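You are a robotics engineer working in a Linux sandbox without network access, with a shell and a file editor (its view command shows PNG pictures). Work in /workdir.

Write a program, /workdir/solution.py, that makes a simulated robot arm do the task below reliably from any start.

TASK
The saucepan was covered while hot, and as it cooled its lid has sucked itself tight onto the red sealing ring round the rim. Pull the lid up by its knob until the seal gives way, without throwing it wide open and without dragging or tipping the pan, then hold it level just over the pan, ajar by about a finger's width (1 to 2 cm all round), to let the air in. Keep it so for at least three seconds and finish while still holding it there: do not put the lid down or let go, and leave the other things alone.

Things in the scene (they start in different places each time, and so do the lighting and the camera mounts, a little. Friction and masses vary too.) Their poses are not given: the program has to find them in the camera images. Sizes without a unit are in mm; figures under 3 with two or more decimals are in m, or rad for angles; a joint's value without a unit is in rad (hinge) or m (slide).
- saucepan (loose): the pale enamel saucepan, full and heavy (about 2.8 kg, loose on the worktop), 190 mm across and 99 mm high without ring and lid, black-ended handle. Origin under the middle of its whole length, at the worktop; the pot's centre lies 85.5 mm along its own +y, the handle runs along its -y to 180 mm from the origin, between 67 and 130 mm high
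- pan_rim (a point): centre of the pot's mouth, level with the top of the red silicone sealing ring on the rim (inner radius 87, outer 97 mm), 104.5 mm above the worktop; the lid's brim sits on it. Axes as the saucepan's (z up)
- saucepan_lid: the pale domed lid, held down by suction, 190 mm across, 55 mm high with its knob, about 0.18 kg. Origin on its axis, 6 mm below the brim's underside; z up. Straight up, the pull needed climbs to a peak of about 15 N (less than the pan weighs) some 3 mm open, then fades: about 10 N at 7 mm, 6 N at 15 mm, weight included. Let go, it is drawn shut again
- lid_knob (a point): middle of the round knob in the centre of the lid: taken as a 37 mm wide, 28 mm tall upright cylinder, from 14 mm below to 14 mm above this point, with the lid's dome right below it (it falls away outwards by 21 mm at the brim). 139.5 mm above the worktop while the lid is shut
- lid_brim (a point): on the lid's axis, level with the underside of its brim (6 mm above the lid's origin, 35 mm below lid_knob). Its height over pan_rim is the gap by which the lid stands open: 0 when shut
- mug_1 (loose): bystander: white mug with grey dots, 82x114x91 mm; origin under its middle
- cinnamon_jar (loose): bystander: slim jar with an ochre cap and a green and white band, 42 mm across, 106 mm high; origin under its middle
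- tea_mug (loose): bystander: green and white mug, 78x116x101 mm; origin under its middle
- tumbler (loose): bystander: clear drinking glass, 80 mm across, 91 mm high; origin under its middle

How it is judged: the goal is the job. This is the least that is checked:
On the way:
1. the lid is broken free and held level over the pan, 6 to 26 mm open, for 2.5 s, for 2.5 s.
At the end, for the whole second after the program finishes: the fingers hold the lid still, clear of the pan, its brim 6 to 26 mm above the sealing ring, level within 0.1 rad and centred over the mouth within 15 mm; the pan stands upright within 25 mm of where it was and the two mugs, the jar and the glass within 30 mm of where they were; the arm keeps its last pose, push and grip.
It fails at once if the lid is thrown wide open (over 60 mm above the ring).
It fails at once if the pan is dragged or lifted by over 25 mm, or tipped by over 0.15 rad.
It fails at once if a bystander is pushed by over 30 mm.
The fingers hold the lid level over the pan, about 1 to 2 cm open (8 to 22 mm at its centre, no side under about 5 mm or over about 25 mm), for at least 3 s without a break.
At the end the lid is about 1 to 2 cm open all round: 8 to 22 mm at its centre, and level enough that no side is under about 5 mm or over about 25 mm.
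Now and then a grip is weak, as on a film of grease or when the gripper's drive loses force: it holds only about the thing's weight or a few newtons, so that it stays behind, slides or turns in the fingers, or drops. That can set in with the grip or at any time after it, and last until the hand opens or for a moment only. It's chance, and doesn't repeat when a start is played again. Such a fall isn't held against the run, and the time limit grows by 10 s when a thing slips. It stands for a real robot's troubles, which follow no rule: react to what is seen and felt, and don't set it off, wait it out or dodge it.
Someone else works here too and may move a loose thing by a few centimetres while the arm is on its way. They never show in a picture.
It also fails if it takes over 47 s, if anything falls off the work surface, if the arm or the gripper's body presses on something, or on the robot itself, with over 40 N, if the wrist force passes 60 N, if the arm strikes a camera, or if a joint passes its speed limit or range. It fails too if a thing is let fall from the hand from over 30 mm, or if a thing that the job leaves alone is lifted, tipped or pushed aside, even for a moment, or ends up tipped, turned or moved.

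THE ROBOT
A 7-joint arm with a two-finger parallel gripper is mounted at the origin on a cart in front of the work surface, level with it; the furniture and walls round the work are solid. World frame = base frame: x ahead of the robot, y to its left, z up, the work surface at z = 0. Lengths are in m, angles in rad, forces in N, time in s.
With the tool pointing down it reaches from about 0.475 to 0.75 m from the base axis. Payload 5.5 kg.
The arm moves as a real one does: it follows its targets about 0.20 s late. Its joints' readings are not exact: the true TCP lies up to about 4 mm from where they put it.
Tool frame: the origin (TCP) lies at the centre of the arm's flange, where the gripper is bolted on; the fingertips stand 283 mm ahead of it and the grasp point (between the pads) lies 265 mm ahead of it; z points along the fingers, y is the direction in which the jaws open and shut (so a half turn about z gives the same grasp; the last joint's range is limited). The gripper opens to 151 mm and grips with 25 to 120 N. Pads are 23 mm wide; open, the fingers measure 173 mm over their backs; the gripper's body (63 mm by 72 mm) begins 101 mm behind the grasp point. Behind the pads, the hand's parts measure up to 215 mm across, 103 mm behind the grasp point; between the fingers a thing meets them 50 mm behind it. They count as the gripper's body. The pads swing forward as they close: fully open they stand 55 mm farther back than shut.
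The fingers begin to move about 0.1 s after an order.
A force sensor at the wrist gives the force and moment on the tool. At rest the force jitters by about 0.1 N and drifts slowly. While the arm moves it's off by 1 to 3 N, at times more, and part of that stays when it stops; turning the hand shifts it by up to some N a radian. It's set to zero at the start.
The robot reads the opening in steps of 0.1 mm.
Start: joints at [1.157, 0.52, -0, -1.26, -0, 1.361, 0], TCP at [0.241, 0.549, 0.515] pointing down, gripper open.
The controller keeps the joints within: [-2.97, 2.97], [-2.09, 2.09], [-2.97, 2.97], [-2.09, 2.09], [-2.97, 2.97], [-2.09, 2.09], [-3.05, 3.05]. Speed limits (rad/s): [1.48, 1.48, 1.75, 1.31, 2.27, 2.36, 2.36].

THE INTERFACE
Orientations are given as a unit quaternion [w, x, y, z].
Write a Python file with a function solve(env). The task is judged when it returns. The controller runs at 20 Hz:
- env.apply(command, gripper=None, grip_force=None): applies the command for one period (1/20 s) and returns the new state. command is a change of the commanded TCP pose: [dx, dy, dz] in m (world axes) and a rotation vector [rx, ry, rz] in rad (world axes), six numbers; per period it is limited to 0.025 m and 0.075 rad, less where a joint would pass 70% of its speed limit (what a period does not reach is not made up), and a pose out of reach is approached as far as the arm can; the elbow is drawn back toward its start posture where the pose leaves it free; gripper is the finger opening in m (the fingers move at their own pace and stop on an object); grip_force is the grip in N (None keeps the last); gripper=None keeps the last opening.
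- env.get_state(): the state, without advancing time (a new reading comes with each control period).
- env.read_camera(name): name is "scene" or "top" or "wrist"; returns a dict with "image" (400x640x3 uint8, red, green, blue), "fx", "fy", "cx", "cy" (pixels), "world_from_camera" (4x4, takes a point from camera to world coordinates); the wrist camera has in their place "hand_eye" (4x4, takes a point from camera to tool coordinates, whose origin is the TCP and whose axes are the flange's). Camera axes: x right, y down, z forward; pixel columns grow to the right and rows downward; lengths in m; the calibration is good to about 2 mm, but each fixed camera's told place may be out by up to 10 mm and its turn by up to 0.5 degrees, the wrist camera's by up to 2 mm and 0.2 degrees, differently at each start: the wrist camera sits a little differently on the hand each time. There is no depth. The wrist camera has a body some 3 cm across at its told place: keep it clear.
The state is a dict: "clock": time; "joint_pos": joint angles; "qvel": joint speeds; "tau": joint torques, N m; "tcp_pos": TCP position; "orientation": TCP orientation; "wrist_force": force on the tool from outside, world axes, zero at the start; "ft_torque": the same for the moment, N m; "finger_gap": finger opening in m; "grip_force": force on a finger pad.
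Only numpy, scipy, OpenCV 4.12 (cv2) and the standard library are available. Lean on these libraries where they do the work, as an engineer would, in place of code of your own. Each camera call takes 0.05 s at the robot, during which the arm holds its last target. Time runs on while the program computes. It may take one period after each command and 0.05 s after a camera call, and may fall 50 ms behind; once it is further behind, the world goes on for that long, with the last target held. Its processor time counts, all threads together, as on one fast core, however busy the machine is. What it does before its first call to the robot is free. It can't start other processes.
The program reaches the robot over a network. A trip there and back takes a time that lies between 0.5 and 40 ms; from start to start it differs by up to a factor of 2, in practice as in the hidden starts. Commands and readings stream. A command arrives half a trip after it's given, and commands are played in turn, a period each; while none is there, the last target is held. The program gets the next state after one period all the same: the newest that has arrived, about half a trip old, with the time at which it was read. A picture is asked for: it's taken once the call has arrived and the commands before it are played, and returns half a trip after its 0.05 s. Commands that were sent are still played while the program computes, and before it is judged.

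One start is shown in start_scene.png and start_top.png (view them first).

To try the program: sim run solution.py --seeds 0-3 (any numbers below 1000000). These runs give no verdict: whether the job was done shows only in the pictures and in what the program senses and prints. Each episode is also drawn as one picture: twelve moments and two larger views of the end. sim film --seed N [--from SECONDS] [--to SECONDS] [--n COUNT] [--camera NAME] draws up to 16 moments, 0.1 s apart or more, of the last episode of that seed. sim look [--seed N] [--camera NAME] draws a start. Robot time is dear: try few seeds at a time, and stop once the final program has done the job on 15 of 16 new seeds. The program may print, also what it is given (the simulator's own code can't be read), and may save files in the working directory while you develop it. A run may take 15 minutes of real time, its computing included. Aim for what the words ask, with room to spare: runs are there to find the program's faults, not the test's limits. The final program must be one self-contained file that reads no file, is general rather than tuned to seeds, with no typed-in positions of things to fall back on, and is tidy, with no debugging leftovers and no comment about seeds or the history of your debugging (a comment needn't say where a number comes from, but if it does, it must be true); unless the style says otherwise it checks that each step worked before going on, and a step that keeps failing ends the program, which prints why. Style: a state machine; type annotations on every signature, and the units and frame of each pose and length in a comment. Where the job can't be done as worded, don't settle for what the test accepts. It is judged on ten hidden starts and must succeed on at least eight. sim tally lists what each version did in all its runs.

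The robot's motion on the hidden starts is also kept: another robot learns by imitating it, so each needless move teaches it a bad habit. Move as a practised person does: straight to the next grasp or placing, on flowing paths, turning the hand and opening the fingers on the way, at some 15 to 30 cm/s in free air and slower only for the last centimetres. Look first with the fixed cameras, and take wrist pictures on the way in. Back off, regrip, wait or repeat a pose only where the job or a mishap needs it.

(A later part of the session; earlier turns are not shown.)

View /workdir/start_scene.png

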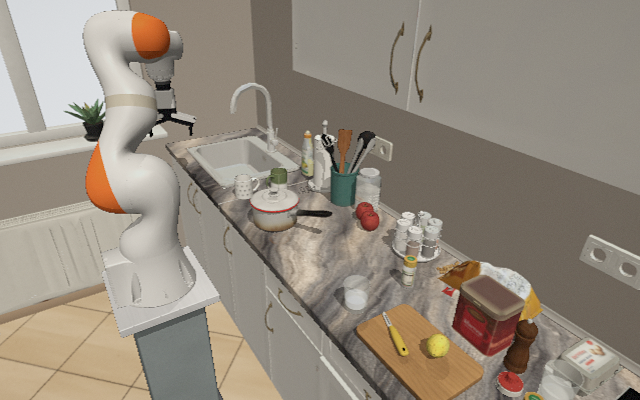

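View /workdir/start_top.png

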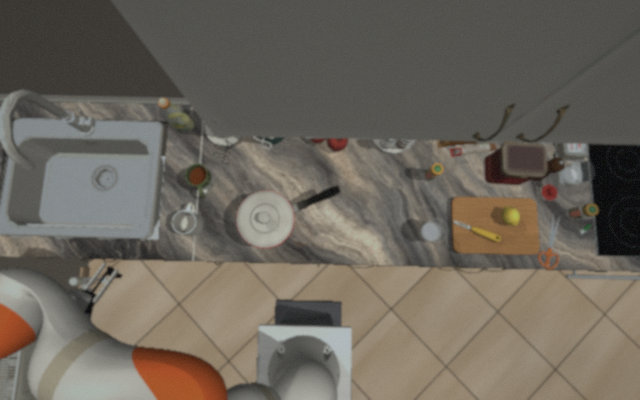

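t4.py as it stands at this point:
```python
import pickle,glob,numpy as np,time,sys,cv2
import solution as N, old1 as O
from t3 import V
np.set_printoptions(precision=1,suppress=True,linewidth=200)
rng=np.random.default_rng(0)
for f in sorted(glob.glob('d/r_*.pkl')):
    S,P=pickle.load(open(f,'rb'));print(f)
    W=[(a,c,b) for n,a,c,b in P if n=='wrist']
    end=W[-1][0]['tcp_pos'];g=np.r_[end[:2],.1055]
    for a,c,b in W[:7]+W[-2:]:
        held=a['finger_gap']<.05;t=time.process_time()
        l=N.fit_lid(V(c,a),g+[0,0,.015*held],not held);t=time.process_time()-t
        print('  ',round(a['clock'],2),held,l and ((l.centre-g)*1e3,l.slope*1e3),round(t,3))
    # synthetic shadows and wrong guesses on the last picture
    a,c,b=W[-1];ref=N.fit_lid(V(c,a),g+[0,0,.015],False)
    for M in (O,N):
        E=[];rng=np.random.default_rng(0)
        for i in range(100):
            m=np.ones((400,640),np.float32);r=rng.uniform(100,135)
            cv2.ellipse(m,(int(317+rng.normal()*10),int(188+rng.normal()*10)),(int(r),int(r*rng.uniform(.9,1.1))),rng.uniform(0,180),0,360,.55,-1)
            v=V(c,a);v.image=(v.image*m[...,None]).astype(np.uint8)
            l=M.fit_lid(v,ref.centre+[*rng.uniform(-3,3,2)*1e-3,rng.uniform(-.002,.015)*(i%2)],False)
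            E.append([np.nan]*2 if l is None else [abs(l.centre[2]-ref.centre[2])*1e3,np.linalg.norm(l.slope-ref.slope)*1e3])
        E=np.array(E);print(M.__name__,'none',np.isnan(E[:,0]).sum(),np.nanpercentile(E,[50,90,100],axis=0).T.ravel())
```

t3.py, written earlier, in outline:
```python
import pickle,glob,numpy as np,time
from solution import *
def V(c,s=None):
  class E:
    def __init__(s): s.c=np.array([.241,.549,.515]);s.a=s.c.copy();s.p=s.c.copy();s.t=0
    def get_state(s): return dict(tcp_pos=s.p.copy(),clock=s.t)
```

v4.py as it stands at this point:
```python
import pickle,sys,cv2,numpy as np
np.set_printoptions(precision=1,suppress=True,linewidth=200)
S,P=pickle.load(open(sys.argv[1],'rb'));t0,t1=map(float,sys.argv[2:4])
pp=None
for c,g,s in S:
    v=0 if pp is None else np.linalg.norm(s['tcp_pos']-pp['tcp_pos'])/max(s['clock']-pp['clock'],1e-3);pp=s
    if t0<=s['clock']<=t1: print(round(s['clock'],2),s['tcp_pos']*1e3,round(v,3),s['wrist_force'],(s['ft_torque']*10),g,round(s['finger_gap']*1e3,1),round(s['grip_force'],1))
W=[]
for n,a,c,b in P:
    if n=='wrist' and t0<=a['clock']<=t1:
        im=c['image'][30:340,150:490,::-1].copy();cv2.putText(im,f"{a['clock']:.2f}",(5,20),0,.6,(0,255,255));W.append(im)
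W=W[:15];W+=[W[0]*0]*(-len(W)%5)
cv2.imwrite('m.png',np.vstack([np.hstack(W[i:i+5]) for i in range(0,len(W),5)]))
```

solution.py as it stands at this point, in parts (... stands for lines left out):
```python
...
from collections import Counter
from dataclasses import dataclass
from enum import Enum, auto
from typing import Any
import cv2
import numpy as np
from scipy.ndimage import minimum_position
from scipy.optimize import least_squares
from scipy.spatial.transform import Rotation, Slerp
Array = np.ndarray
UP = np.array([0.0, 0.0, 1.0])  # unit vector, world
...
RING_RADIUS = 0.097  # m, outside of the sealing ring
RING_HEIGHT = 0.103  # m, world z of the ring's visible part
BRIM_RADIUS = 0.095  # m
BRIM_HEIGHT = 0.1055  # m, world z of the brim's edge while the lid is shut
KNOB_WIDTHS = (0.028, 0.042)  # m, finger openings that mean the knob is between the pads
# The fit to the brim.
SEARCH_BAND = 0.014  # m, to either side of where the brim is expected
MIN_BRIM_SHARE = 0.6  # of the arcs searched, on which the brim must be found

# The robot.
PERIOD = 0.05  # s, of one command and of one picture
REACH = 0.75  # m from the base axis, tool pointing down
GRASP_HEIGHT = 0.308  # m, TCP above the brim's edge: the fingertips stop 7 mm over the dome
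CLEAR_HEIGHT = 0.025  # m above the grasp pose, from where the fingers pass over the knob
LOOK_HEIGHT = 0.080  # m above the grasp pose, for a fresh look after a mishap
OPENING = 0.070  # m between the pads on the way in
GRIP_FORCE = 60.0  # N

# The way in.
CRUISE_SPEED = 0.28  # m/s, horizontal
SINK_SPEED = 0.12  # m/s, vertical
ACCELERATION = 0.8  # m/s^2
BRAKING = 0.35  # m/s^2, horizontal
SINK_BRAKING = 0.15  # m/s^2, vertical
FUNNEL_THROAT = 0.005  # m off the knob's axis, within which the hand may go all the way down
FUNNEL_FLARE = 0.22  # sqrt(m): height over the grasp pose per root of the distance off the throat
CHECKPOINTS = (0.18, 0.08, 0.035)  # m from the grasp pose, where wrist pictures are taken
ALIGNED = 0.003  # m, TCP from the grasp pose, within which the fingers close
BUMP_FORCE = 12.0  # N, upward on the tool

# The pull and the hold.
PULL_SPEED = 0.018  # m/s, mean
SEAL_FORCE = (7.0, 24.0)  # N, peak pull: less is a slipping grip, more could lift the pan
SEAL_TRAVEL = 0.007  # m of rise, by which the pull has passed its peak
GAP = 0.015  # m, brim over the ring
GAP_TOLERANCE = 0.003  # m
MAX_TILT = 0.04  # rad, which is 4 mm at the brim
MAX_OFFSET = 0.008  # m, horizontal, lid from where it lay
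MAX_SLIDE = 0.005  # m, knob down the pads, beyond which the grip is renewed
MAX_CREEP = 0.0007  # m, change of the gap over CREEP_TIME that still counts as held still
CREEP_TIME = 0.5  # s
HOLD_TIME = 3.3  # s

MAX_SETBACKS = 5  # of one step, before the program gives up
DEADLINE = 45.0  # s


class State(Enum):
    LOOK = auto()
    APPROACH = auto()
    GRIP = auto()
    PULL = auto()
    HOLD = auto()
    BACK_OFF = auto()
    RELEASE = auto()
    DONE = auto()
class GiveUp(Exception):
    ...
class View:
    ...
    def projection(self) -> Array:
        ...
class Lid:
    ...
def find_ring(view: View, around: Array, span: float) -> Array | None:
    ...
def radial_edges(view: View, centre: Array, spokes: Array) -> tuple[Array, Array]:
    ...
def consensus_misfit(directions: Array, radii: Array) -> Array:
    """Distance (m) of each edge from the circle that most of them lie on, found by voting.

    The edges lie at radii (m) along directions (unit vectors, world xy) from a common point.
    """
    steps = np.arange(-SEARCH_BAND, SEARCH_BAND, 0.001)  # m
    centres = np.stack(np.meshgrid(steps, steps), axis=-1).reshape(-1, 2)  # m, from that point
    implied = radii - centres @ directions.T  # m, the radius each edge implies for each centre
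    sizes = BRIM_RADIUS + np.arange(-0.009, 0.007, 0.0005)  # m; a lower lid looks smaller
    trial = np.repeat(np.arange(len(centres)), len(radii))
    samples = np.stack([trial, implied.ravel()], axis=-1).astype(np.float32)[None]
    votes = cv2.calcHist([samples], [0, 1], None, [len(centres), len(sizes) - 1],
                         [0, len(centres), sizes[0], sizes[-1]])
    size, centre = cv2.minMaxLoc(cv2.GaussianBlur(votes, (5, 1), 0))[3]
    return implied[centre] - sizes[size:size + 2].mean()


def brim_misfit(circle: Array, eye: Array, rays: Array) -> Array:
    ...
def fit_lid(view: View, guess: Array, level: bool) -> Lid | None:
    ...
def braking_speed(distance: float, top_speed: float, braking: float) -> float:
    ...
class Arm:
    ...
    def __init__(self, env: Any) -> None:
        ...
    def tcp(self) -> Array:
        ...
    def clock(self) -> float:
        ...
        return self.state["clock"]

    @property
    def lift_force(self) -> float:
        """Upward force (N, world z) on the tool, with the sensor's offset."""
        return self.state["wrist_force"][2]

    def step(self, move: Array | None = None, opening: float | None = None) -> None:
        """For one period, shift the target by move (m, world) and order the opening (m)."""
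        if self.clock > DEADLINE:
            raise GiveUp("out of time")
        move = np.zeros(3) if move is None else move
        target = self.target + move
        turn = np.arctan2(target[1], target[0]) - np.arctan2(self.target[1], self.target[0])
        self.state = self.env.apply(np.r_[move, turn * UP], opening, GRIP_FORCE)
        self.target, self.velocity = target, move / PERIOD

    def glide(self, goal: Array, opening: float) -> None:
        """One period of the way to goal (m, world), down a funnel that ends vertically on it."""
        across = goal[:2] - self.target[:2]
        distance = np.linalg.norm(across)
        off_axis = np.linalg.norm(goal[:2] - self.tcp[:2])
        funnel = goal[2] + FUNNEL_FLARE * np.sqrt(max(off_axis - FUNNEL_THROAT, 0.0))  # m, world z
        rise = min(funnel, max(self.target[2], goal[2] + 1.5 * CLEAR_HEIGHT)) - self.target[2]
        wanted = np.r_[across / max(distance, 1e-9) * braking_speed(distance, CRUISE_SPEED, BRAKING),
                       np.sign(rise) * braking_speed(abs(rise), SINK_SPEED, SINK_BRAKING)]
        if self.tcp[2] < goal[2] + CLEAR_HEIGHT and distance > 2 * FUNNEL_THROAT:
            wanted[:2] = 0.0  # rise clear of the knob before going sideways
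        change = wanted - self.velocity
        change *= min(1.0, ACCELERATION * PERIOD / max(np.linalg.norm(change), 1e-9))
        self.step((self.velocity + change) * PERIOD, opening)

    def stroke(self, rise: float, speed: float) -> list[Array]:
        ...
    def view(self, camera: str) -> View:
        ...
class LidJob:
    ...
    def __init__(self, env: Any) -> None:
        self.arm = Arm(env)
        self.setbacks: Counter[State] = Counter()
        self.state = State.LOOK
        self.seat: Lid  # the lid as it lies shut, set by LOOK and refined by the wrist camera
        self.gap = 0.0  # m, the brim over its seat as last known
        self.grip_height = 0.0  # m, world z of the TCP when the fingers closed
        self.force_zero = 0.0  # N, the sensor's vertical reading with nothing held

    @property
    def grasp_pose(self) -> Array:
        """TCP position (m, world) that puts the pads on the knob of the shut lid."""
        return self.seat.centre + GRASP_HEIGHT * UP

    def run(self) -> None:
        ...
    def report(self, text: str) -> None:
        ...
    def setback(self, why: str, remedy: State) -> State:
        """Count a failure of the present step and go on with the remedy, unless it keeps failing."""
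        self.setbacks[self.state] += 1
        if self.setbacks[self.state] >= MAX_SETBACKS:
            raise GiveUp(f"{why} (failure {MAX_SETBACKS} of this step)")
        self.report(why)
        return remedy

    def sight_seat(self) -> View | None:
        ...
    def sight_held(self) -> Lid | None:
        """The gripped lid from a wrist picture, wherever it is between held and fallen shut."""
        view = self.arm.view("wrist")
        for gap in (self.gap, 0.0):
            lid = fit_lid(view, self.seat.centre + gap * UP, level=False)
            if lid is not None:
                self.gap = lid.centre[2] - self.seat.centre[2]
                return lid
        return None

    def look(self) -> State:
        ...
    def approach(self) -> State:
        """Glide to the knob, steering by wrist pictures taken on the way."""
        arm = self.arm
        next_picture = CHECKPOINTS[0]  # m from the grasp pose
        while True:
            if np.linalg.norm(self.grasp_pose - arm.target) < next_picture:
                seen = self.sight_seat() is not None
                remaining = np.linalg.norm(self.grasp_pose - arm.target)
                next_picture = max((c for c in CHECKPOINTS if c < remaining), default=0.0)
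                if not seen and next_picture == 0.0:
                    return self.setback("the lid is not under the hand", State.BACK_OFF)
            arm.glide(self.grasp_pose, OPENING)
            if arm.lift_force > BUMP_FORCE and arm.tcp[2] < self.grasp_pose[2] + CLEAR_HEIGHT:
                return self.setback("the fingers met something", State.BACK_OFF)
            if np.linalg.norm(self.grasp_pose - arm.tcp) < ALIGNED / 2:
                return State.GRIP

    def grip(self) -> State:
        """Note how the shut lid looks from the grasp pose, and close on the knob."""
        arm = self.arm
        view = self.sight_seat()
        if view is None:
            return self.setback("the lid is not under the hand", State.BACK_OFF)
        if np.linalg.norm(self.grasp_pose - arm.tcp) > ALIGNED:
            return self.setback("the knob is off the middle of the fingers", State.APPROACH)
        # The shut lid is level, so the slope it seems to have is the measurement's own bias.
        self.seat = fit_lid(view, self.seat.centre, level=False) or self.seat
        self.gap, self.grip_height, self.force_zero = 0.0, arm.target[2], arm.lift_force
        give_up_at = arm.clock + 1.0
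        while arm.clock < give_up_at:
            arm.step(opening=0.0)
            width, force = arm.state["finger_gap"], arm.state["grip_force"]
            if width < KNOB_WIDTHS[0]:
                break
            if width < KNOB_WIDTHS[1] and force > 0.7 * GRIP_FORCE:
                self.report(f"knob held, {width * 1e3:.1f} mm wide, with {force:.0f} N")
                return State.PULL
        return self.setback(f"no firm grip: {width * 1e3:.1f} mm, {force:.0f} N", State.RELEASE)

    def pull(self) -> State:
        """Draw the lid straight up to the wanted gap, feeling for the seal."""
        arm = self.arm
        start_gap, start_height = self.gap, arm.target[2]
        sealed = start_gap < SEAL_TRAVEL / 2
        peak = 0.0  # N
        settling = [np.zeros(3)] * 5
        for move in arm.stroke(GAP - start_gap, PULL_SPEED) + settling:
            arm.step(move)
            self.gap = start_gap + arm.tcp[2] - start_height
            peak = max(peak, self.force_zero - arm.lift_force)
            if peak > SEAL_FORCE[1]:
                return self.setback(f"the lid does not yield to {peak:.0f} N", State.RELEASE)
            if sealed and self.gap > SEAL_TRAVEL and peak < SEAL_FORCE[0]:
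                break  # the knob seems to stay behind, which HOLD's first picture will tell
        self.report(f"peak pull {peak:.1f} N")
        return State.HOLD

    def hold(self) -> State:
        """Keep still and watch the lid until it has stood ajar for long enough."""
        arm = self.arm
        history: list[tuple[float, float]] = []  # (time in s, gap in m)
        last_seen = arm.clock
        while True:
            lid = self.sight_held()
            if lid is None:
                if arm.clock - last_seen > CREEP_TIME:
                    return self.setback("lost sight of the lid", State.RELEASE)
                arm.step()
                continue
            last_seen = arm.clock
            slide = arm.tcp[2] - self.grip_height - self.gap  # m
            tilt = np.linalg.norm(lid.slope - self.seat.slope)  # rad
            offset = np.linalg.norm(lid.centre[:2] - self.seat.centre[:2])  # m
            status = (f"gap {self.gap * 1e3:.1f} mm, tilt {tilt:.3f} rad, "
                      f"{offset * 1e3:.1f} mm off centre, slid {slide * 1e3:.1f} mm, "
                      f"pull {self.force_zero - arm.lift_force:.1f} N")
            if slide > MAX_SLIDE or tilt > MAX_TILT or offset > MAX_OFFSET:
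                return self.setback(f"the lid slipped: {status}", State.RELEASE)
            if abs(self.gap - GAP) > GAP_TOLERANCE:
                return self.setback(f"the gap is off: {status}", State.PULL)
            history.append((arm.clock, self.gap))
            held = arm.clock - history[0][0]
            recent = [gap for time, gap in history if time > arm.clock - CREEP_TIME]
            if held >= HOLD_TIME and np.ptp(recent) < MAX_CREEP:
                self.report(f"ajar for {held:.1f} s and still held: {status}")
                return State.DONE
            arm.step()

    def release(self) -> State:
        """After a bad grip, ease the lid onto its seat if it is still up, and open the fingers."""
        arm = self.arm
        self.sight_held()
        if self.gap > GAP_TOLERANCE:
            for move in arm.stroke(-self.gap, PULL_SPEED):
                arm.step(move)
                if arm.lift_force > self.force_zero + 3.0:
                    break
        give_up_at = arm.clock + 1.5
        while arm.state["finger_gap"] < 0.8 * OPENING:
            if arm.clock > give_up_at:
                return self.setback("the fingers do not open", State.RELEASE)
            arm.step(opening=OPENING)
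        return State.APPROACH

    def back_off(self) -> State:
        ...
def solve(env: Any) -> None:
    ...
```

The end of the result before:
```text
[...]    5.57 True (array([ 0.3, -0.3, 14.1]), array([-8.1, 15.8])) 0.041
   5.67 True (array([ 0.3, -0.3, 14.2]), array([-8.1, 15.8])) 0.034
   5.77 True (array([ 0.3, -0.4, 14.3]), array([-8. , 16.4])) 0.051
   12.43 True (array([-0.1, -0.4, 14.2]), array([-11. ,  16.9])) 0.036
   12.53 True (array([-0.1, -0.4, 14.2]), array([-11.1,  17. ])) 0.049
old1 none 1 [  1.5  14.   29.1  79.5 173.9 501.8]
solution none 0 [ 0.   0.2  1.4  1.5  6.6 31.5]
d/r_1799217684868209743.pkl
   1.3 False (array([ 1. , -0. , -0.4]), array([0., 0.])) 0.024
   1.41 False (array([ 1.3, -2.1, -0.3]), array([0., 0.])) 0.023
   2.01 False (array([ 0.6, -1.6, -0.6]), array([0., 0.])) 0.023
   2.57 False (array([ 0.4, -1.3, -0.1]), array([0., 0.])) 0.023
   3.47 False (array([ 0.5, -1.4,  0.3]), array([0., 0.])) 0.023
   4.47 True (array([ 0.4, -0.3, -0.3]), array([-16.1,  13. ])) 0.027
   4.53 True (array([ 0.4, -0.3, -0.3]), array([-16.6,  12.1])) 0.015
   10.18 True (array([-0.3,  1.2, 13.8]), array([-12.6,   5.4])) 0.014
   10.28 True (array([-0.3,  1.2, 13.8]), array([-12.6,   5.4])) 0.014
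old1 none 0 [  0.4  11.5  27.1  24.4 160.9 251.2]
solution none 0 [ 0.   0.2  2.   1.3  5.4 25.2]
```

```bash
cd /workdir; cat > ed.py <<'E'
s=open('solution.py').read()
def rep(a,b):
    global s
    assert s.count(a)==1,a
    s=s.replace(a,b)
rep("implied = radii - centres @ directions.T  # m, the radius each edge implies for each centre",
    "implied = radii - np.einsum(\"ck,ek->ce\", centres, directions)  # m, radius by centre and edge")
rep("if c < remaining)","if c < 0.8 * remaining)")
rep("GRIP_FORCE = 60.0","GRIP_FORCE = 50.0")
rep("CHECKPOINTS = (0.18, 0.08, 0.035)","CHECKPOINTS = (0.17, 0.07, 0.03)")
a=s.index("    def hold(self)");b=s.index("    def release(self)")
s=s[:a]+'''    def inspect(self) -> tuple[str, State]:
        """How the held lid stands in a wrist picture, and the state that this calls for."""
        lid = self.sight_held()
        if lid is None:
            return "the lid is not to be seen", State.RELEASE
        slide = self.arm.tcp[2] - self.grip_height - self.gap  # m
        tilt = np.linalg.norm(lid.slope - self.seat.slope)  # rad
        offset = np.linalg.norm(lid.centre[:2] - self.seat.centre[:2])  # m
        status = (f"gap {self.gap * 1e3:.1f} mm, tilt {tilt:.3f} rad, "
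                  f"{offset * 1e3:.1f} mm off centre, slid {slide * 1e3:.1f} mm, "
                  f"pull {self.force_zero - self.arm.lift_force:.1f} N")
        if slide > MAX_SLIDE or tilt > MAX_TILT or offset > MAX_OFFSET:
            return f"the lid slipped: {status}", State.RELEASE
        if abs(self.gap - GAP) > GAP_TOLERANCE:
            return f"the gap is off: {status}", State.PULL
        return status, State.HOLD

    def hold(self) -> State:
        """Keep still and watch the lid until it has stood ajar for long enough."""
        arm = self.arm
        history: list[tuple[float, float]] = []  # (time in s, gap in m)
        doubts = 0
        while True:
            status, called_for = self.inspect()
            if called_for is not State.HOLD:
                doubts += 1
                if doubts >= CONFIRMATIONS:
                    return self.setback(status, called_for)
                continue
            doubts = 0
            history.append((arm.clock, self.gap))
            held = arm.clock - history[0][0]
            recent = [gap for time, gap in history if time > arm.clock - CREEP_TIME]
            if held >= HOLD_TIME and np.ptp(recent) < MAX_CREEP:
                self.report(f"ajar for {held:.1f} s and still held: {status}")
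                return State.DONE
            arm.step()

'''+s[b:]
rep("HOLD_TIME = 3.3  # s\n","HOLD_TIME = 3.3  # s\nCONFIRMATIONS = 3  # pictures in a row that must show a fault before the hand reacts\n")
rep("MAX_CREEP = 0.0007","MAX_CREEP = 0.001")
rep('''        arm = self.arm
        self.sight_held()
        if self.gap''','''        arm = self.arm
        if self.gap''')
open('solution.py','w').write(s)
E
python3 ed.py; python3 t4.py | tail -12; cat solution.py wrap.txt > dev.py; sim run dev.py --seeds 3,5-9
```

```text
d/r_1799217684868209743.pkl
   1.3 False (array([ 1. , -0. , -0.4]), array([0., 0.])) 0.011
   1.41 False (array([ 1.3, -2.1, -0.3]), array([0., 0.])) 0.01
   2.01 False (array([ 0.6, -1.6, -0.6]), array([0., 0.])) 0.01
   2.57 False (array([ 0.4, -1.3, -0.1]), array([0., 0.])) 0.009
   3.47 False (array([ 0.5, -1.4,  0.3]), array([0., 0.])) 0.009
   4.47 True (array([ 0.4, -0.3, -0.3]), array([-16.1,  13. ])) 0.011
   4.53 True (array([ 0.4, -0.3, -0.3]), array([-16.6,  12.1])) 0.012
   10.18 True (array([-0.3,  1.2, 13.8]), array([-12.6,   5.4])) 0.011
   10.28 True (array([-0.3,  1.2, 13.8]), array([-12.6,   5.4])) 0.011
old1 none 0 [  0.4  11.5  27.1  24.4 160.9 251.2]
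solution none 0 [ 0.   0.2  2.   1.3  5.4 25.2]
seed 3: ran (10.42 s, 0.06 s of it while the program computed)
  peaks (forces smoothed over 0.04 s; joint_speed as a share of its limit): {'wrist_N': 17.63, 'joint_speed': 0.41}
  printed:
     0.05 s LOOK: pan at [ 0.503 -0.048] m in the top picture
     4.47 s GRIP: knob held, 34.7 mm wide, with 48 N
     5.57 s PULL: peak pull 15.9 N
     9.00 s HOLD: ajar for 3.4 s and still held: gap 14.2 mm, tilt 0.010 rad, 0.4 mm off centre, slid 0.6 mm, pull 5.8 N
    d/r_1799217852425469625.pkl
seed 5: ran (9.91 s)
  peaks (forces smoothed over 0.04 s; joint_speed as a share of its limit): {'wrist_N': 16.12, 'joint_speed': 0.3}
  printed:
     0.05 s LOOK: pan at [0.535 0.128] m in the top picture
     4.02 s GRIP: knob held, 34.7 mm wide, with 49 N
     5.12 s PULL: peak pull 15.6 N
     8.56 s HOLD: ajar for 3.4 s and still held: gap 14.6 mm, tilt 0.009 rad, 0.7 mm off centre, slid 0.2 mm, pull 5.7 N
    d/r_1799217857290575544.pkl
seed 6: ran (10.29 s)
  peaks (forces smoothed over 0.04 s; joint_speed as a share of its limit): {'wrist_N': 17.16, 'joint_speed': 0.38}
  printed:
     0.06 s LOOK: pan at [ 0.525 -0.01 ] m in the top picture
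     4.46 s GRIP: knob held, 34.7 mm wide, with 48 N
     5.56 s PULL: peak pull 15.7 N
     8.94 s HOLD: ajar for 3.3 s and still held: gap 14.7 mm, tilt 0.012 rad, 0.7 mm off centre, slid 0.1 mm, pull 5.3 N
    d/r_1799217854205645565.pkl
seed 7: ran (9.78 s)
  peaks (forces smoothed over 0.04 s; joint_speed as a share of its limit): {'wrist_N': 15.83, 'joint_speed': 0.28}
  printed:
     0.06 s LOOK: pan at [0.537 0.154] m in the top picture
     3.95 s GRIP: knob held, 34.7 mm wide, with 49 N
     5.05 s PULL: peak pull 15.8 N
     8.43 s HOLD: ajar for 3.3 s and still held: gap 14.6 mm, tilt 0.011 rad, 0.6 mm off centre, slid 0.2 mm, pull 5.2 N
    d/r_1799217860733298783.pkl
seed 8: ran (12.46 s)
  peaks (forces smoothed over 0.04 s; joint_speed as a share of its limit): {'wrist_N': 16.42, 'joint_speed': 0.3}
  printed:
     0.05 s LOOK: pan at [0.499 0.17 ] m in the top picture
     3.82 s GRIP: knob held, 34.7 mm wide, with 49 N
     4.92 s PULL: peak pull 15.2 N
     5.08 s HOLD: the lid slipped: gap 6.5 mm, tilt 0.006 rad, 0.6 mm off centre, slid 8.1 mm, pull 10.2 N
     6.63 s GRIP: knob held, 34.7 mm wide, with 49 N
     7.73 s PULL: peak pull 15.0 N
    11.10 s HOLD: ajar for 3.3 s and still held: gap 14.3 mm, tilt 0.006 rad, 0.5 mm off centre, slid 0.5 mm, pull 4.7 N
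    d/r_1799217892132198184.pkl
seed 9: ran (10.3 s)
  peaks (forces smoothed over 0.04 s; joint_speed as a share of its limit): {'wrist_N': 17.58, 'joint_speed': 0.38}
  printed:
     0.05 s LOOK: pan at [ 0.523 -0.024] m in the top picture
     4.47 s GRIP: knob held, 34.7 mm wide, with 48 N
     5.57 s PULL: peak pull 15.6 N
     8.94 s HOLD: ajar for 3.3 s and still held: gap 14.8 mm, tilt 0.010 rad, 1.1 mm off centre, slid -0.0 mm, pull 5.8 N
    d/r_1799217888271046123.pkl
seed 3 drawn, picture: /workdir/pics/film_15_3.png
seed 5 drawn, picture: /workdir/pics/film_15_5.png
seed 6 drawn, picture: /workdir/pics/film_15_6.png
seed 7 drawn, picture: /workdir/pics/film_15_7.png
seed 8 drawn, picture: /workdir/pics/film_15_8.png
seed 9 drawn, picture: /workdir/pics/film_15_9.png
6 run
```

```bash
cd /workdir; cat > ed.py <<'E'
s=open('solution.py').read()
def rep(a,b):
    global s
    assert s.count(a)==1,a
    s=s.replace(a,b)
rep("MAX_SLIDE = 0.005  # m, knob down the pads, beyond which the grip is renewed",
    "SHUT_GAP = 0.003  # m, below which the lid counts as lying on its seat\nMAX_SLIDE = 0.011  # m, knob down the pads, beyond which too little of it is left between them")
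rep("GRASP_HEIGHT = 0.308  # m, TCP above the brim's edge: the fingertips stop 7 mm over the dome",
    "GRASP_HEIGHT = 0.307  # m, TCP above the brim's edge: fingertips some 5 mm over the dome")
rep("if slide > MAX_SLIDE or tilt","if self.gap < SHUT_GAP or slide > MAX_SLIDE or tilt")
rep("if self.gap > GAP_TOLERANCE:","if self.gap > SHUT_GAP:")
rep("sealed = start_gap < SEAL_TRAVEL / 2","sealed = start_gap < SHUT_GAP")
rep('''self.report(f"knob held, {width * 1e3:.1f} mm wide, with {force:.0f} N")''',
    '''self.report(f"knob held at {self.seat.centre[:2].round(3)} m, "
                            f"{width * 1e3:.1f} mm wide, with {force:.0f} N")''')
open('solution.py','w').write(s)
E
python3 ed.py
cat > inj.txt <<'E'

class _Inj:
    """A: the pan seems to jump 35 mm late in the approach. B: blank wrist pictures, then the fingers loosen in the hold."""
    def __init__(s,e): s.e=e
    def get_state(s): return s.e.get_state()
    def apply(s,c,g=None,f=None):
        t=s.e.get_state()['clock']
        if MODE=='B' and 8.8<t<9.1: g=0.045; s.re=True
        elif getattr(s,'re',False) and g is None: g=0.0; s.re=False
        return s.e.apply(c,g,f)
    def read_camera(s,n):
        c=dict(s.e.read_camera(n));st=s.e.get_state()
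        if MODE=='A' and st['tcp_pos'][2]>.47:
            if n=='wrist':
                from scipy.spatial.transform import Rotation as R
                h=np.array(c['hand_eye']);h[:3,3]+=R.from_quat(st['orientation'],scalar_first=True).inv().apply([.02,-.03,0]);c['hand_eye']=h
            else:
                h=np.array(c['world_from_camera']);h[:3,3]+=[.02,-.03,0];c['world_from_camera']=h
        if MODE=='B' and n=='wrist' and st['clock']<3.6: c['image']=c['image']*0
        return c
_s2=solve
def solve(env): _s2(_Inj(env))
E
for m in A B; do (cat solution.py wrap.txt inj.txt; echo "MODE='$m'") > dev$m.py; done; sim run devA.py --seeds 10; sim run devB.py --seeds 11
python3 - <<'E'
import pickle,glob,numpy as np
from solution import *
from t3 import V
for f in sorted(glob.glob('d/r_*.pkl')):
    S,P=pickle.load(open(f,'rb'));print(f,((S[-1][2]['tcp_pos'][:2]-find_ring(V(P[0][2]),np.array([.375,0]),.45))*1e3).round(1))
E
```

```text
seed 10: ran (11.09 s)
  peaks (forces smoothed over 0.04 s; joint_speed as a share of its limit): {'wrist_N': 16.15, 'joint_speed': 0.37}
  printed:
     0.05 s LOOK: pan at [ 0.567 -0.072] m in the top picture
     5.28 s GRIP: knob held at [ 0.545 -0.042] m, 34.8 mm wide, with 49 N
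     6.38 s PULL: peak pull 15.4 N
     9.74 s HOLD: ajar for 3.3 s and still held: gap 14.6 mm, tilt 0.008 rad, 1.6 mm off centre, slid 0.2 mm, pull 5.1 N
    d/r_1799217965298131899.pkl
seed 10 drawn, picture: /workdir/pics/film_16_10.png
1 run
seed 11: ran (18.42 s, 0.07 s of it while the program computed)
  peaks (forces smoothed over 0.04 s; joint_speed as a share of its limit): {'wrist_N': 18.95, 'joint_speed': 0.36}
  printed:
     0.05 s LOOK: pan at [0.521 0.038] m in the top picture
     3.07 s APPROACH: the lid is not under the hand
     3.62 s LOOK: pan at [0.519 0.028] m in the scene picture
     5.53 s GRIP: knob held at [0.53 0.04] m, 34.8 mm wide, with 48 N
     6.63 s PULL: peak pull 15.9 N
     9.17 s HOLD: the lid slipped: gap 0.3 mm, tilt 0.006 rad, 1.1 mm off centre, slid 14.7 mm, pull 0.0 N
    10.43 s GRIP: knob held at [0.53  0.039] m, 34.8 mm wide, with 48 N
    11.03 s PULL: peak pull 3.8 N
    11.18 s HOLD: the lid slipped: gap 0.5 mm, tilt 0.006 rad, 1.2 mm off centre, slid 10.0 mm, pull 3.0 N
    12.54 s GRIP: knob held at [0.53  0.038] m, 34.8 mm wide, with 49 N
    13.64 s PULL: peak pull 16.0 N
    17.00 s HOLD: ajar for 3.3 s and still held: gap 14.0 mm, tilt 0.004 rad, 1.4 mm off centre, slid 0.8 mm, pull 5.6 N
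    d/r_1799218040025703533.pkl
seed 11 drawn, picture: /workdir/pics/film_17_11.png
1 run
d/r_1799217668293762903.pkl [-10.9   0.2]
d/r_1799217671396891260.pkl [ 8.1 -1.2]
d/r_1799217676572187780.pkl [-1.1 10.4]
d/r_1799217684868209743.pkl [ 4.4 -8.1]
d/r_1799217852425469625.pkl [-0.8 10.4]
d/r_1799217854205645565.pkl [-1.3  4.8]
d/r_1799217857290575544.pkl [1.4 1.7]
d/r_1799217860733298783.pkl [-4.   2.2]
d/r_1799217888271046123.pkl [-10.4  -3.4]
d/r_1799217892132198184.pkl [-2.2  5.6]
d/r_1799217965298131899.pkl [-22.2  30.6]
d/r_1799218040025703533.pkl [ 8.3 -0.3]
```

```bash
cd /workdir; python3 v4.py d/r_1799217965298131899.pkl 2.4 5.3 | cut -c1-70
```

View /workdir/pics/film_17_11.png

```text
2.41 [501.5  54.5 513.4] 0.204 [0.2 0.7 0.4] [0.1 0.3 0. ] 0.07 70.0 0
2.46 [506.2  45.5 512.1] 0.204 [-0.2  1.2  0.8] [0.6 0.4 0. ] 0.07 70.
2.51 [511.2  35.9 510.4] 0.219 [0.1 1.1 0.9] [ 0.4  0.3 -0. ] 0.07 70.
2.56 [516.3  26.  508.3] 0.228 [ 0.1 -0.1  1.5] [0.1 0.2 0. ] 0.07 70.
2.61 [521.5  16.  505.8] 0.23 [1.2 0.6 0.3] [-0.2  0.1  0. ] 0.07 70.0
2.66 [526.5   6.2 503.2] 0.226 [ 0.8  0.5 -1.2] [-0.3 -0.1 -0. ] 0.07 
2.71 [531.3  -3.1 500.4] 0.218 [0.6 0.3 0.1] [-0.4 -0.1 -0. ] 0.07 70.
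2.76 [535.9 -12.  497.5] 0.207 [ 0.7  0.5 -1.3] [-0.5 -0.2 -0.1] 0.07 
2.81 [540.1 -20.2 494.5] 0.195 [ 0.8  0.8 -0.4] [-0.5 -0.1 -0. ] 0.07 
2.86 [543.9 -27.9 491.3] 0.183 [ 1.1 -0.3  0.3] [-0.5 -0.1  0.1] 0.07 
2.91 [547.5 -34.8 488.1] 0.169 [0.8 0.4 0.1] [-0.6 -0.1 -0. ] 0.07 70.
3.01 [553.3 -46.5 481.6] 0.146 [ 1.5 -0.6 -1. ] [-1.3 -0.5 -0.1] 0.07 
3.06 [555.4 -50.7 478.9] 0.107 [1.  0.1 0.1] [-0.3  0.  -0. ] 0.07 70.
3.11 [557.2 -54.3 476.1] 0.099 [ 0.4 -0.  -0. ] [-0.  -0.1 -0. ] 0.07 
3.16 [558.8 -57.7 472.9] 0.098 [-0.  -0.3  0.1] [-0.2  0.1  0. ] 0.07 
3.21 [560.3 -60.7 469.5] 0.096 [ 0.5 -0.2  0.1] [-0.2 -0.  -0. ] 0.07 
3.26 [561.6 -63.3 465.9] 0.093 [0.5 0.3 0.4] [-0.4  0.  -0.1] 0.07 70.
3.31 [562.6 -65.5 462.1] 0.089 [ 0.6  0.2 -0.4] [-0.3 -0.1 -0.1] 0.07 
3.36 [563.4 -67.2 458.3] 0.085 [ 0.8 -0.2 -0.6] [-0.2 -0.1 -0. ] 0.07 
3.41 [564.  -68.5 454.4] 0.083 [0.7 0.2 0.4] [-0.4  0.  -0. ] 0.07 70.
3.52 [564.8 -70.2 446.3] 0.077 [ 0.4 -0.  -1.1] [-0.1  0.1 -0. ] 0.07 
3.57 [564.9 -70.6 443.6] 0.055 [ 1.  -0.2 -0.3] [-0.5 -0.1  0. ] 0.07 
3.62 [564.6 -70.5 440.9] 0.054 [ 1.1 -0.4 -0.2] [-0.7 -0.1  0. ] 0.07 
3.67 [564.  -69.5 438.6] 0.052 [ 1.1 -0.5 -0.5] [-0.6 -0.2  0.1] 0.07 
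3.72 [562.9 -67.7 437.1] 0.051 [ 1.3 -0.8 -0.6] [-0.7 -0.3 -0. ] 0.07 
3.77 [561.2 -65.2 436.6] 0.062 [ 1.4 -0.5 -0.2] [-0.6 -0.1 -0. ] 0.07 
3.82 [559.1 -62.1 437.1] 0.074 [ 1.  -0.4  0.1] [-0.2 -0.1  0. ] 0.07 
3.87 [556.9 -58.8 438.2] 0.083 [ 0.1 -0.2  0.2] [ 0.1  0.2 -0. ] 0.07 
3.92 [554.7 -55.6 439.4] 0.082 [0.5 0.5 0.1] [0.2 0.3 0. ] 0.07 70.0 0
3.97 [552.7 -52.6 440.2] 0.075 [0.6 0.9 0.5] [0.3 0.3 0. ] 0.07 70.0 0
4.07 [549.4 -47.8 440.3] 0.058 [ 0.1  1.2 -0.2] [0.6 0.5 0. ] 0.07 70.
4.12 [548.3 -46.2 439.8] 0.04 [0.8 0.8 0.1] [0.2 0.3 0.1] 0.07 70.0 0.
4.17 [547.4 -44.9 438.8] 0.036 [0.3 0.8 0.9] [ 0.2  0.2 -0. ] 0.07 70.
4.22 [546.7 -43.9 437.3] 0.041 [0.2 1.1 0.7] [ 0.3  0.3 -0. ] 0.07 70.
4.27 [546.2 -43.1 435.2] 0.046 [0.3 1.1 0.5] [0.2 0.2 0. ] 0.07 70.0 0
4.32 [545.7 -42.5 432.7] 0.052 [-0.1  1.   0.2] [0.1 0.3 0.1] 0.07 70.
4.37 [545.5 -42.1 430. ] 0.054 [ 0.3  0.4 -0.4] [0.1 0.2 0. ] 0.07 70.
4.42 [545.3 -41.8 427.3] 0.054 [ 0.5  0.2 -0. ] [0.1 0.1 0. ] 0.07 70.
4.47 [545.2 -41.7 424.8] 0.052 [ 0.1 -0.1 -0.1] [-0.   0.3  0. ] 0.07 
4.52 [545.1 -41.6 422.3] 0.049 [-0.2  0.1  0.1] [0.1 0.1 0. ] 0.07 70.
4.57 [545.  -41.5 420.2] 0.043 [ 0.2 -0.  -0.1] [0.  0.3 0. ] 0.07 70.
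4.62 [545.  -41.5 418.3] 0.038 [ 0.6  0.1 -0.4] [ 0.   0.1 -0. ] 0.07 
4.67 [544.9 -41.4 416.6] 0.033 [ 0.2  0.1 -0.5] [0. 0. 0.] 0.07 70.0 0
4.72 [544.9 -41.4 415.3] 0.027 [ 0.5  0.3 -0.7] [ 0.1 -0.1  0. ] 0.07 
4.77 [544.9 -41.4 414.2] 0.022 [ 0.1  0.6 -0.5] [ 0.  0. -0.] 0.07 70.
4.82 [544.9 -41.4 413.3] 0.017 [ 0.5  0.4 -0.1] [ 0.1  0.1 -0. ] 0.07 
4.87 [544.9 -41.4 412.7] 0.012 [ 0.4  0.6 -0.1] [-0.   0.2 -0.1] 0.07 
4.97 [544.9 -41.4 412. ] 0.007 [ 0.3  0.6 -0.2] [ 0.  0. -0.] 0.0 70.0
5.03 [544.9 -41.4 411.8] 0.003 [ 0.2  0.3 -0.1] [ 0.   0.1 -0. ] 0.0 7
5.08 [544.9 -41.4 411.7] 0.002 [ 0.4  0.4 -0.3] [-0.   0.1 -0. ] 0.0 6
5.12 [544.9 -41.4 411.6] 0.001 [ 0.3  0.4 -0.3] [ 0.   0.1 -0.1] 0.0 5
5.17 [544.9 -41.4 411.6] 0.001 [ 0.3  0.4 -0.2] [ 0.1  0.1 -0.1] 0.0 4
5.22 [544.9 -41.4 411.5] 0.0 [-0.4 -0.8  3.4] [-12.7   1.7  -0.2] 0.0 
5.28 [544.9 -41.4 411.9] 0.008 [-2.8  0.2 17.6] [ 1.8 10.6 -0.1] 0.0 3
```

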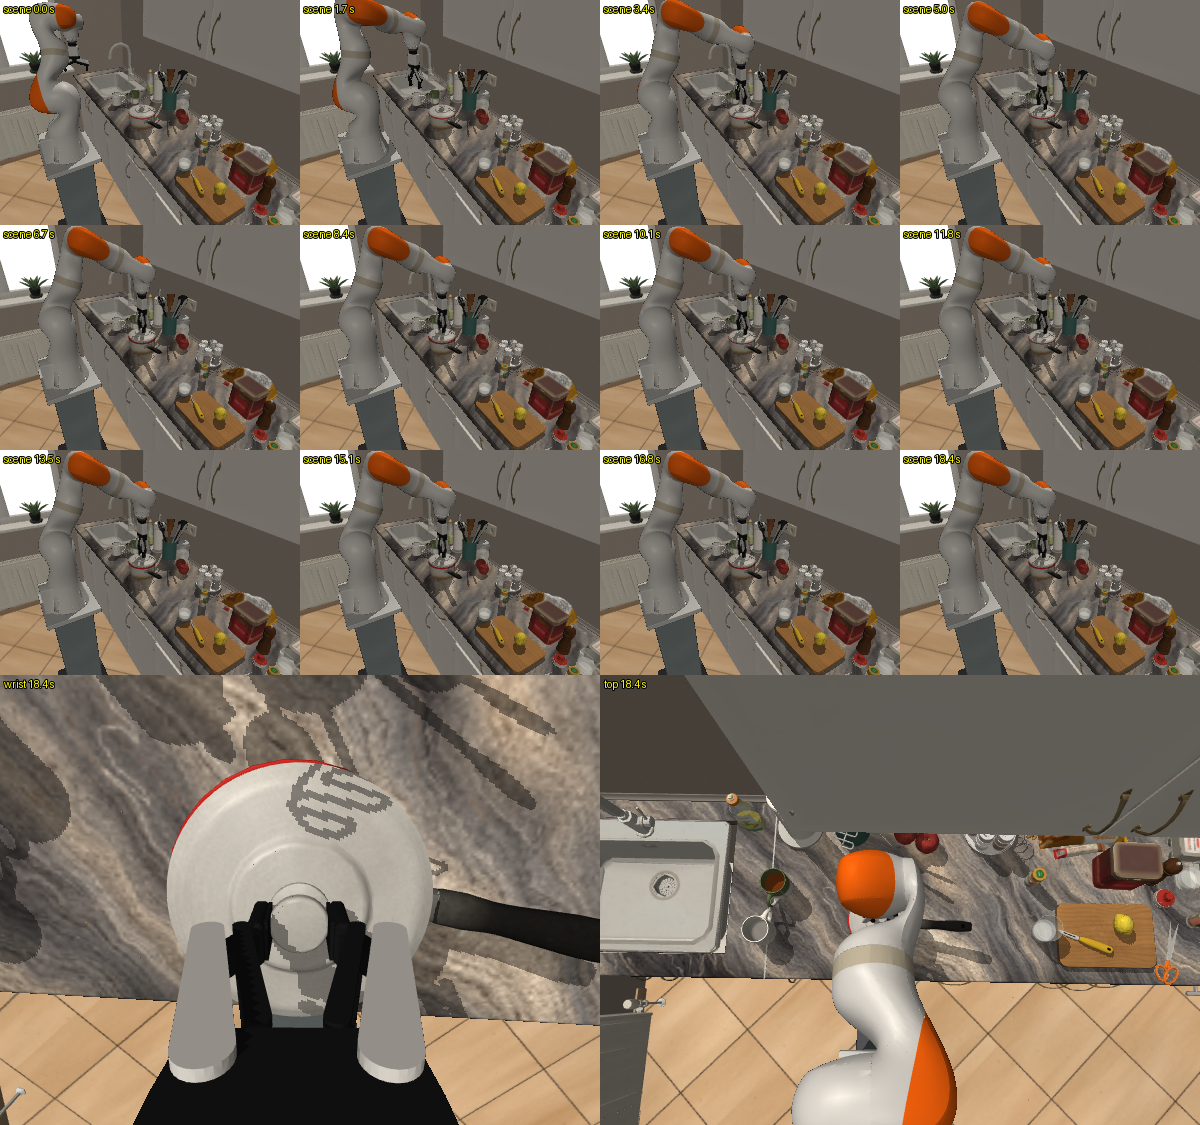

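```bash
cd /workdir; cat > ed.py <<'E'
s=open('solution.py').read()
def rep(a,b):
    global s
    assert s.count(a)==1,a
    s=s.replace(a,b)
a=s.index("        across = goal[:2]");b=s.index("        change = wanted")
s=s[:a]+'''        across = goal[:2] - self.target[:2]
        distance = np.linalg.norm(across)
        off_axis = np.linalg.norm(goal[:2] - self.tcp[:2])
        funnel = FUNNEL_FLARE * np.sqrt(max(off_axis - FUNNEL_THROAT, 0.0))  # m above the goal
        height = self.target[2] - goal[2]
        rise = min(funnel, max(height, 1.5 * CLEAR_HEIGHT)) - height
        heading = across / max(distance, 1e-9)
        wanted = np.r_[heading * braking_speed(distance, CRUISE_SPEED, BRAKING),
                       np.sign(rise) * braking_speed(abs(rise), SINK_SPEED, SINK_BRAKING)]
        if self.tcp[2] - goal[2] < CLEAR_HEIGHT and funnel > 1.2 * CLEAR_HEIGHT:
            wanted[:2] = 0.0  # the knob may be outside the fingers: rise clear of it first
'''+s[b:]
rep('''    def step(self, move''','''    @property
    def jaw_axis(self) -> Array:
        """Unit vector (world) along which the jaws close."""
        return Rotation.from_quat(self.state["orientation"], scalar_first=True).as_matrix()[:, 1]

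    def step(self, move''')
rep('''        self.force_zero = 0.0  # N, the sensor's vertical reading with nothing held
''','''        self.force_zero = 0.0  # N, the sensor's vertical reading with nothing held
        self.aim_error = np.zeros(3)  # m, world: where a centred lid seems to be, off the tool axis
''')
rep("return self.seat.centre + GRASP_HEIGHT * UP","return self.seat.centre - self.aim_error + GRASP_HEIGHT * UP")
rep('''                self.gap = lid.centre[2] - self.seat.centre[2]
''','''                self.gap = lid.centre[2] - self.seat.centre[2]
                # The pads centre the knob, so what is seen along their axis is the camera's error.
                error = (lid.centre - self.arm.tcp) @ self.arm.jaw_axis  # m
                self.aim_error = np.clip(error, -ALIGNED, ALIGNED) * self.arm.jaw_axis
''')
rep('''        next_picture = CHECKPOINTS[0]  # m from the grasp pose
        while True:
''','''        next_picture = CHECKPOINTS[0]  # m from the grasp pose
        give_up_at = arm.clock + 8.0
        while arm.clock < give_up_at:
''')
rep('''                return State.GRIP
''','''                return State.GRIP
        return self.setback("the hand does not reach the knob", State.BACK_OFF)
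''')
rep('''"""Count a failure of the present step and go on with the remedy, unless it keeps failing."""''','''"""Count a failure of this step and go on with the remedy, unless it keeps failing."""''')
open('solution.py','w').write(s)
E
python3 ed.py; awk 'length>100' solution.py; python3 - <<'E'
import numpy as np
from solution import *
class E:
    def __init__(s,p): s.c=np.array(p);s.a=s.c.copy();s.p=s.c.copy();s.t=0
    def get_state(s): return dict(tcp_pos=s.p.copy(),clock=s.t)
    def apply(s,c,g,f):
        s.c+=c[:3]
        for i in range(10): s.a+=(s.c-s.a)*.05;s.p+=(s.a-s.p)*.05
        s.t+=.05;return s.get_state()
g=np.array([.54,0,.4135]);worst=0
for d in np.arange(0,.06,.001):
    for h in (0,.01,.02,.03,.08):
        e=E(g+[0,d,h]);A=Arm(e)
        while np.linalg.norm(A.tcp-g)>.0015: A.glide(g,.07)
        worst=max(worst,e.t)
print('slowest correction',worst)
E
sim run solution.py --seeds 100-107
```

```text
slowest correction 2.1000000000000005
seed 100: ran (10.06 s)
  peaks (forces smoothed over 0.04 s; joint_speed as a share of its limit): {'wrist_N': 15.5, 'joint_speed': 0.33}
  printed:
     0.05 s LOOK: pan at [0.545 0.052] m in the top picture
     4.22 s GRIP: knob held at [0.547 0.069] m, 34.8 mm wide, with 49 N
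     5.32 s PULL: peak pull 16.4 N
     8.76 s HOLD: ajar for 3.4 s and still held: gap 14.8 mm, tilt 0.011 rad, 0.5 mm off centre, slid -0.1 mm, pull 6.2 N
seed 101: ran (10.24 s)
  peaks (forces smoothed over 0.04 s; joint_speed as a share of its limit): {'wrist_N': 16.6, 'joint_speed': 0.37}
  printed:
     0.06 s LOOK: pan at [ 0.525 -0.006] m in the top picture
     4.46 s GRIP: knob held at [ 0.523 -0.003] m, 34.7 mm wide, with 48 N
     5.56 s PULL: peak pull 16.0 N
     8.94 s HOLD: ajar for 3.3 s and still held: gap 14.8 mm, tilt 0.012 rad, 0.6 mm off centre, slid -0.0 mm, pull 5.8 N
seed 102: ran (9.93 s)
  peaks (forces smoothed over 0.04 s; joint_speed as a share of its limit): {'wrist_N': 15.85, 'joint_speed': 0.34}
  printed:
     0.05 s LOOK: pan at [0.529 0.07 ] m in the top picture
     4.17 s GRIP: knob held at [0.519 0.066] m, 35.0 mm wide, with 49 N
     5.27 s PULL: peak pull 15.7 N
     8.63 s HOLD: ajar for 3.3 s and still held: gap 14.9 mm, tilt 0.013 rad, 0.5 mm off centre, slid -0.1 mm, pull 5.4 N
seed 103: ran (10.22 s)
  peaks (forces smoothed over 0.04 s; joint_speed as a share of its limit): {'wrist_N': 17.82, 'joint_speed': 0.4}
  printed:
     0.05 s LOOK: pan at [ 0.497 -0.032] m in the top picture
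     4.47 s GRIP: knob held at [ 0.494 -0.047] m, 34.8 mm wide, with 48 N
     5.57 s PULL: peak pull 15.5 N
     8.93 s HOLD: ajar for 3.3 s and still held: gap 14.8 mm, tilt 0.012 rad, 1.2 mm off centre, slid 0.1 mm, pull 5.4 N
seed 104: ran (9.91 s)
  peaks (forces smoothed over 0.04 s; joint_speed as a share of its limit): {'wrist_N': 15.33, 'joint_speed': 0.32}
  printed:
     0.05 s LOOK: pan at [0.533 0.098] m in the top picture
     4.12 s GRIP: knob held at [0.543 0.097] m, 34.7 mm wide, with 49 N
     5.22 s PULL: peak pull 15.5 N
     8.61 s HOLD: ajar for 3.3 s and still held: gap 14.5 mm, tilt 0.009 rad, 0.5 mm off centre, slid 0.3 mm, pull 5.2 N
seed 105: ran (9.72 s, 0.07 s of it while the program computed)
  peaks (forces smoothed over 0.04 s; joint_speed as a share of its limit): {'wrist_N': 15.78, 'joint_speed': 0.27}
  printed:
     0.05 s LOOK: pan at [0.531 0.194] m in the top picture
     3.88 s GRIP: knob held at [0.521 0.18 ] m, 34.8 mm wide, with 49 N
     4.98 s PULL: peak pull 15.0 N
     8.42 s HOLD: ajar for 3.4 s and still held: gap 14.9 mm, tilt 0.012 rad, 1.8 mm off centre, slid -0.1 mm, pull 5.0 N
seed 106: ran (10.53 s)
  peaks (forces smoothed over 0.04 s; joint_speed as a share of its limit): {'wrist_N': 15.74, 'joint_speed': 0.4}
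  printed:
     0.06 s LOOK: pan at [ 0.529 -0.102] m in the top picture
     4.76 s GRIP: knob held at [ 0.531 -0.093] m, 34.7 mm wide, with 49 N
     5.86 s PULL: peak pull 15.1 N
     9.23 s HOLD: ajar for 3.3 s and still held: gap 14.8 mm, tilt 0.011 rad, 0.4 mm off centre, slid -0.0 mm, pull 4.8 N
seed 107: ran (10.69 s)
  peaks (forces smoothed over 0.04 s; joint_speed as a share of its limit): {'wrist_N': 16.4, 'joint_speed': 0.38}
  printed:
     0.05 s LOOK: pan at [0.509 0.018] m in the top picture
     4.27 s GRIP: knob held at [0.509 0.029] m, 35.0 mm wide, with 49 N
     5.37 s PULL: peak pull 16.1 N
     5.53 s HOLD: the gap is off: gap 10.3 mm, tilt 0.010 rad, 0.6 mm off centre, slid 4.4 mm, pull 8.0 N
     6.03 s PULL: peak pull 8.3 N
     9.39 s HOLD: ajar for 3.3 s and still held: gap 15.2 mm, tilt 0.012 rad, 0.6 mm off centre, slid 4.2 mm, pull 5.9 N
seed 100 drawn, picture: /workdir/pics/film_25_100.png
seed 101 drawn, picture: /workdir/pics/film_25_101.png
seed 102 drawn, picture: /workdir/pics/film_25_102.png
seed 103 drawn, picture: /workdir/pics/film_25_103.png
seed 104 drawn, picture: /workdir/pics/film_25_104.png
seed 105 drawn, picture: /workdir/pics/film_25_105.png
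seed 106 drawn, picture: /workdir/pics/film_25_106.png
seed 107 drawn, picture: /workdir/pics/film_25_107.png
8 run
```

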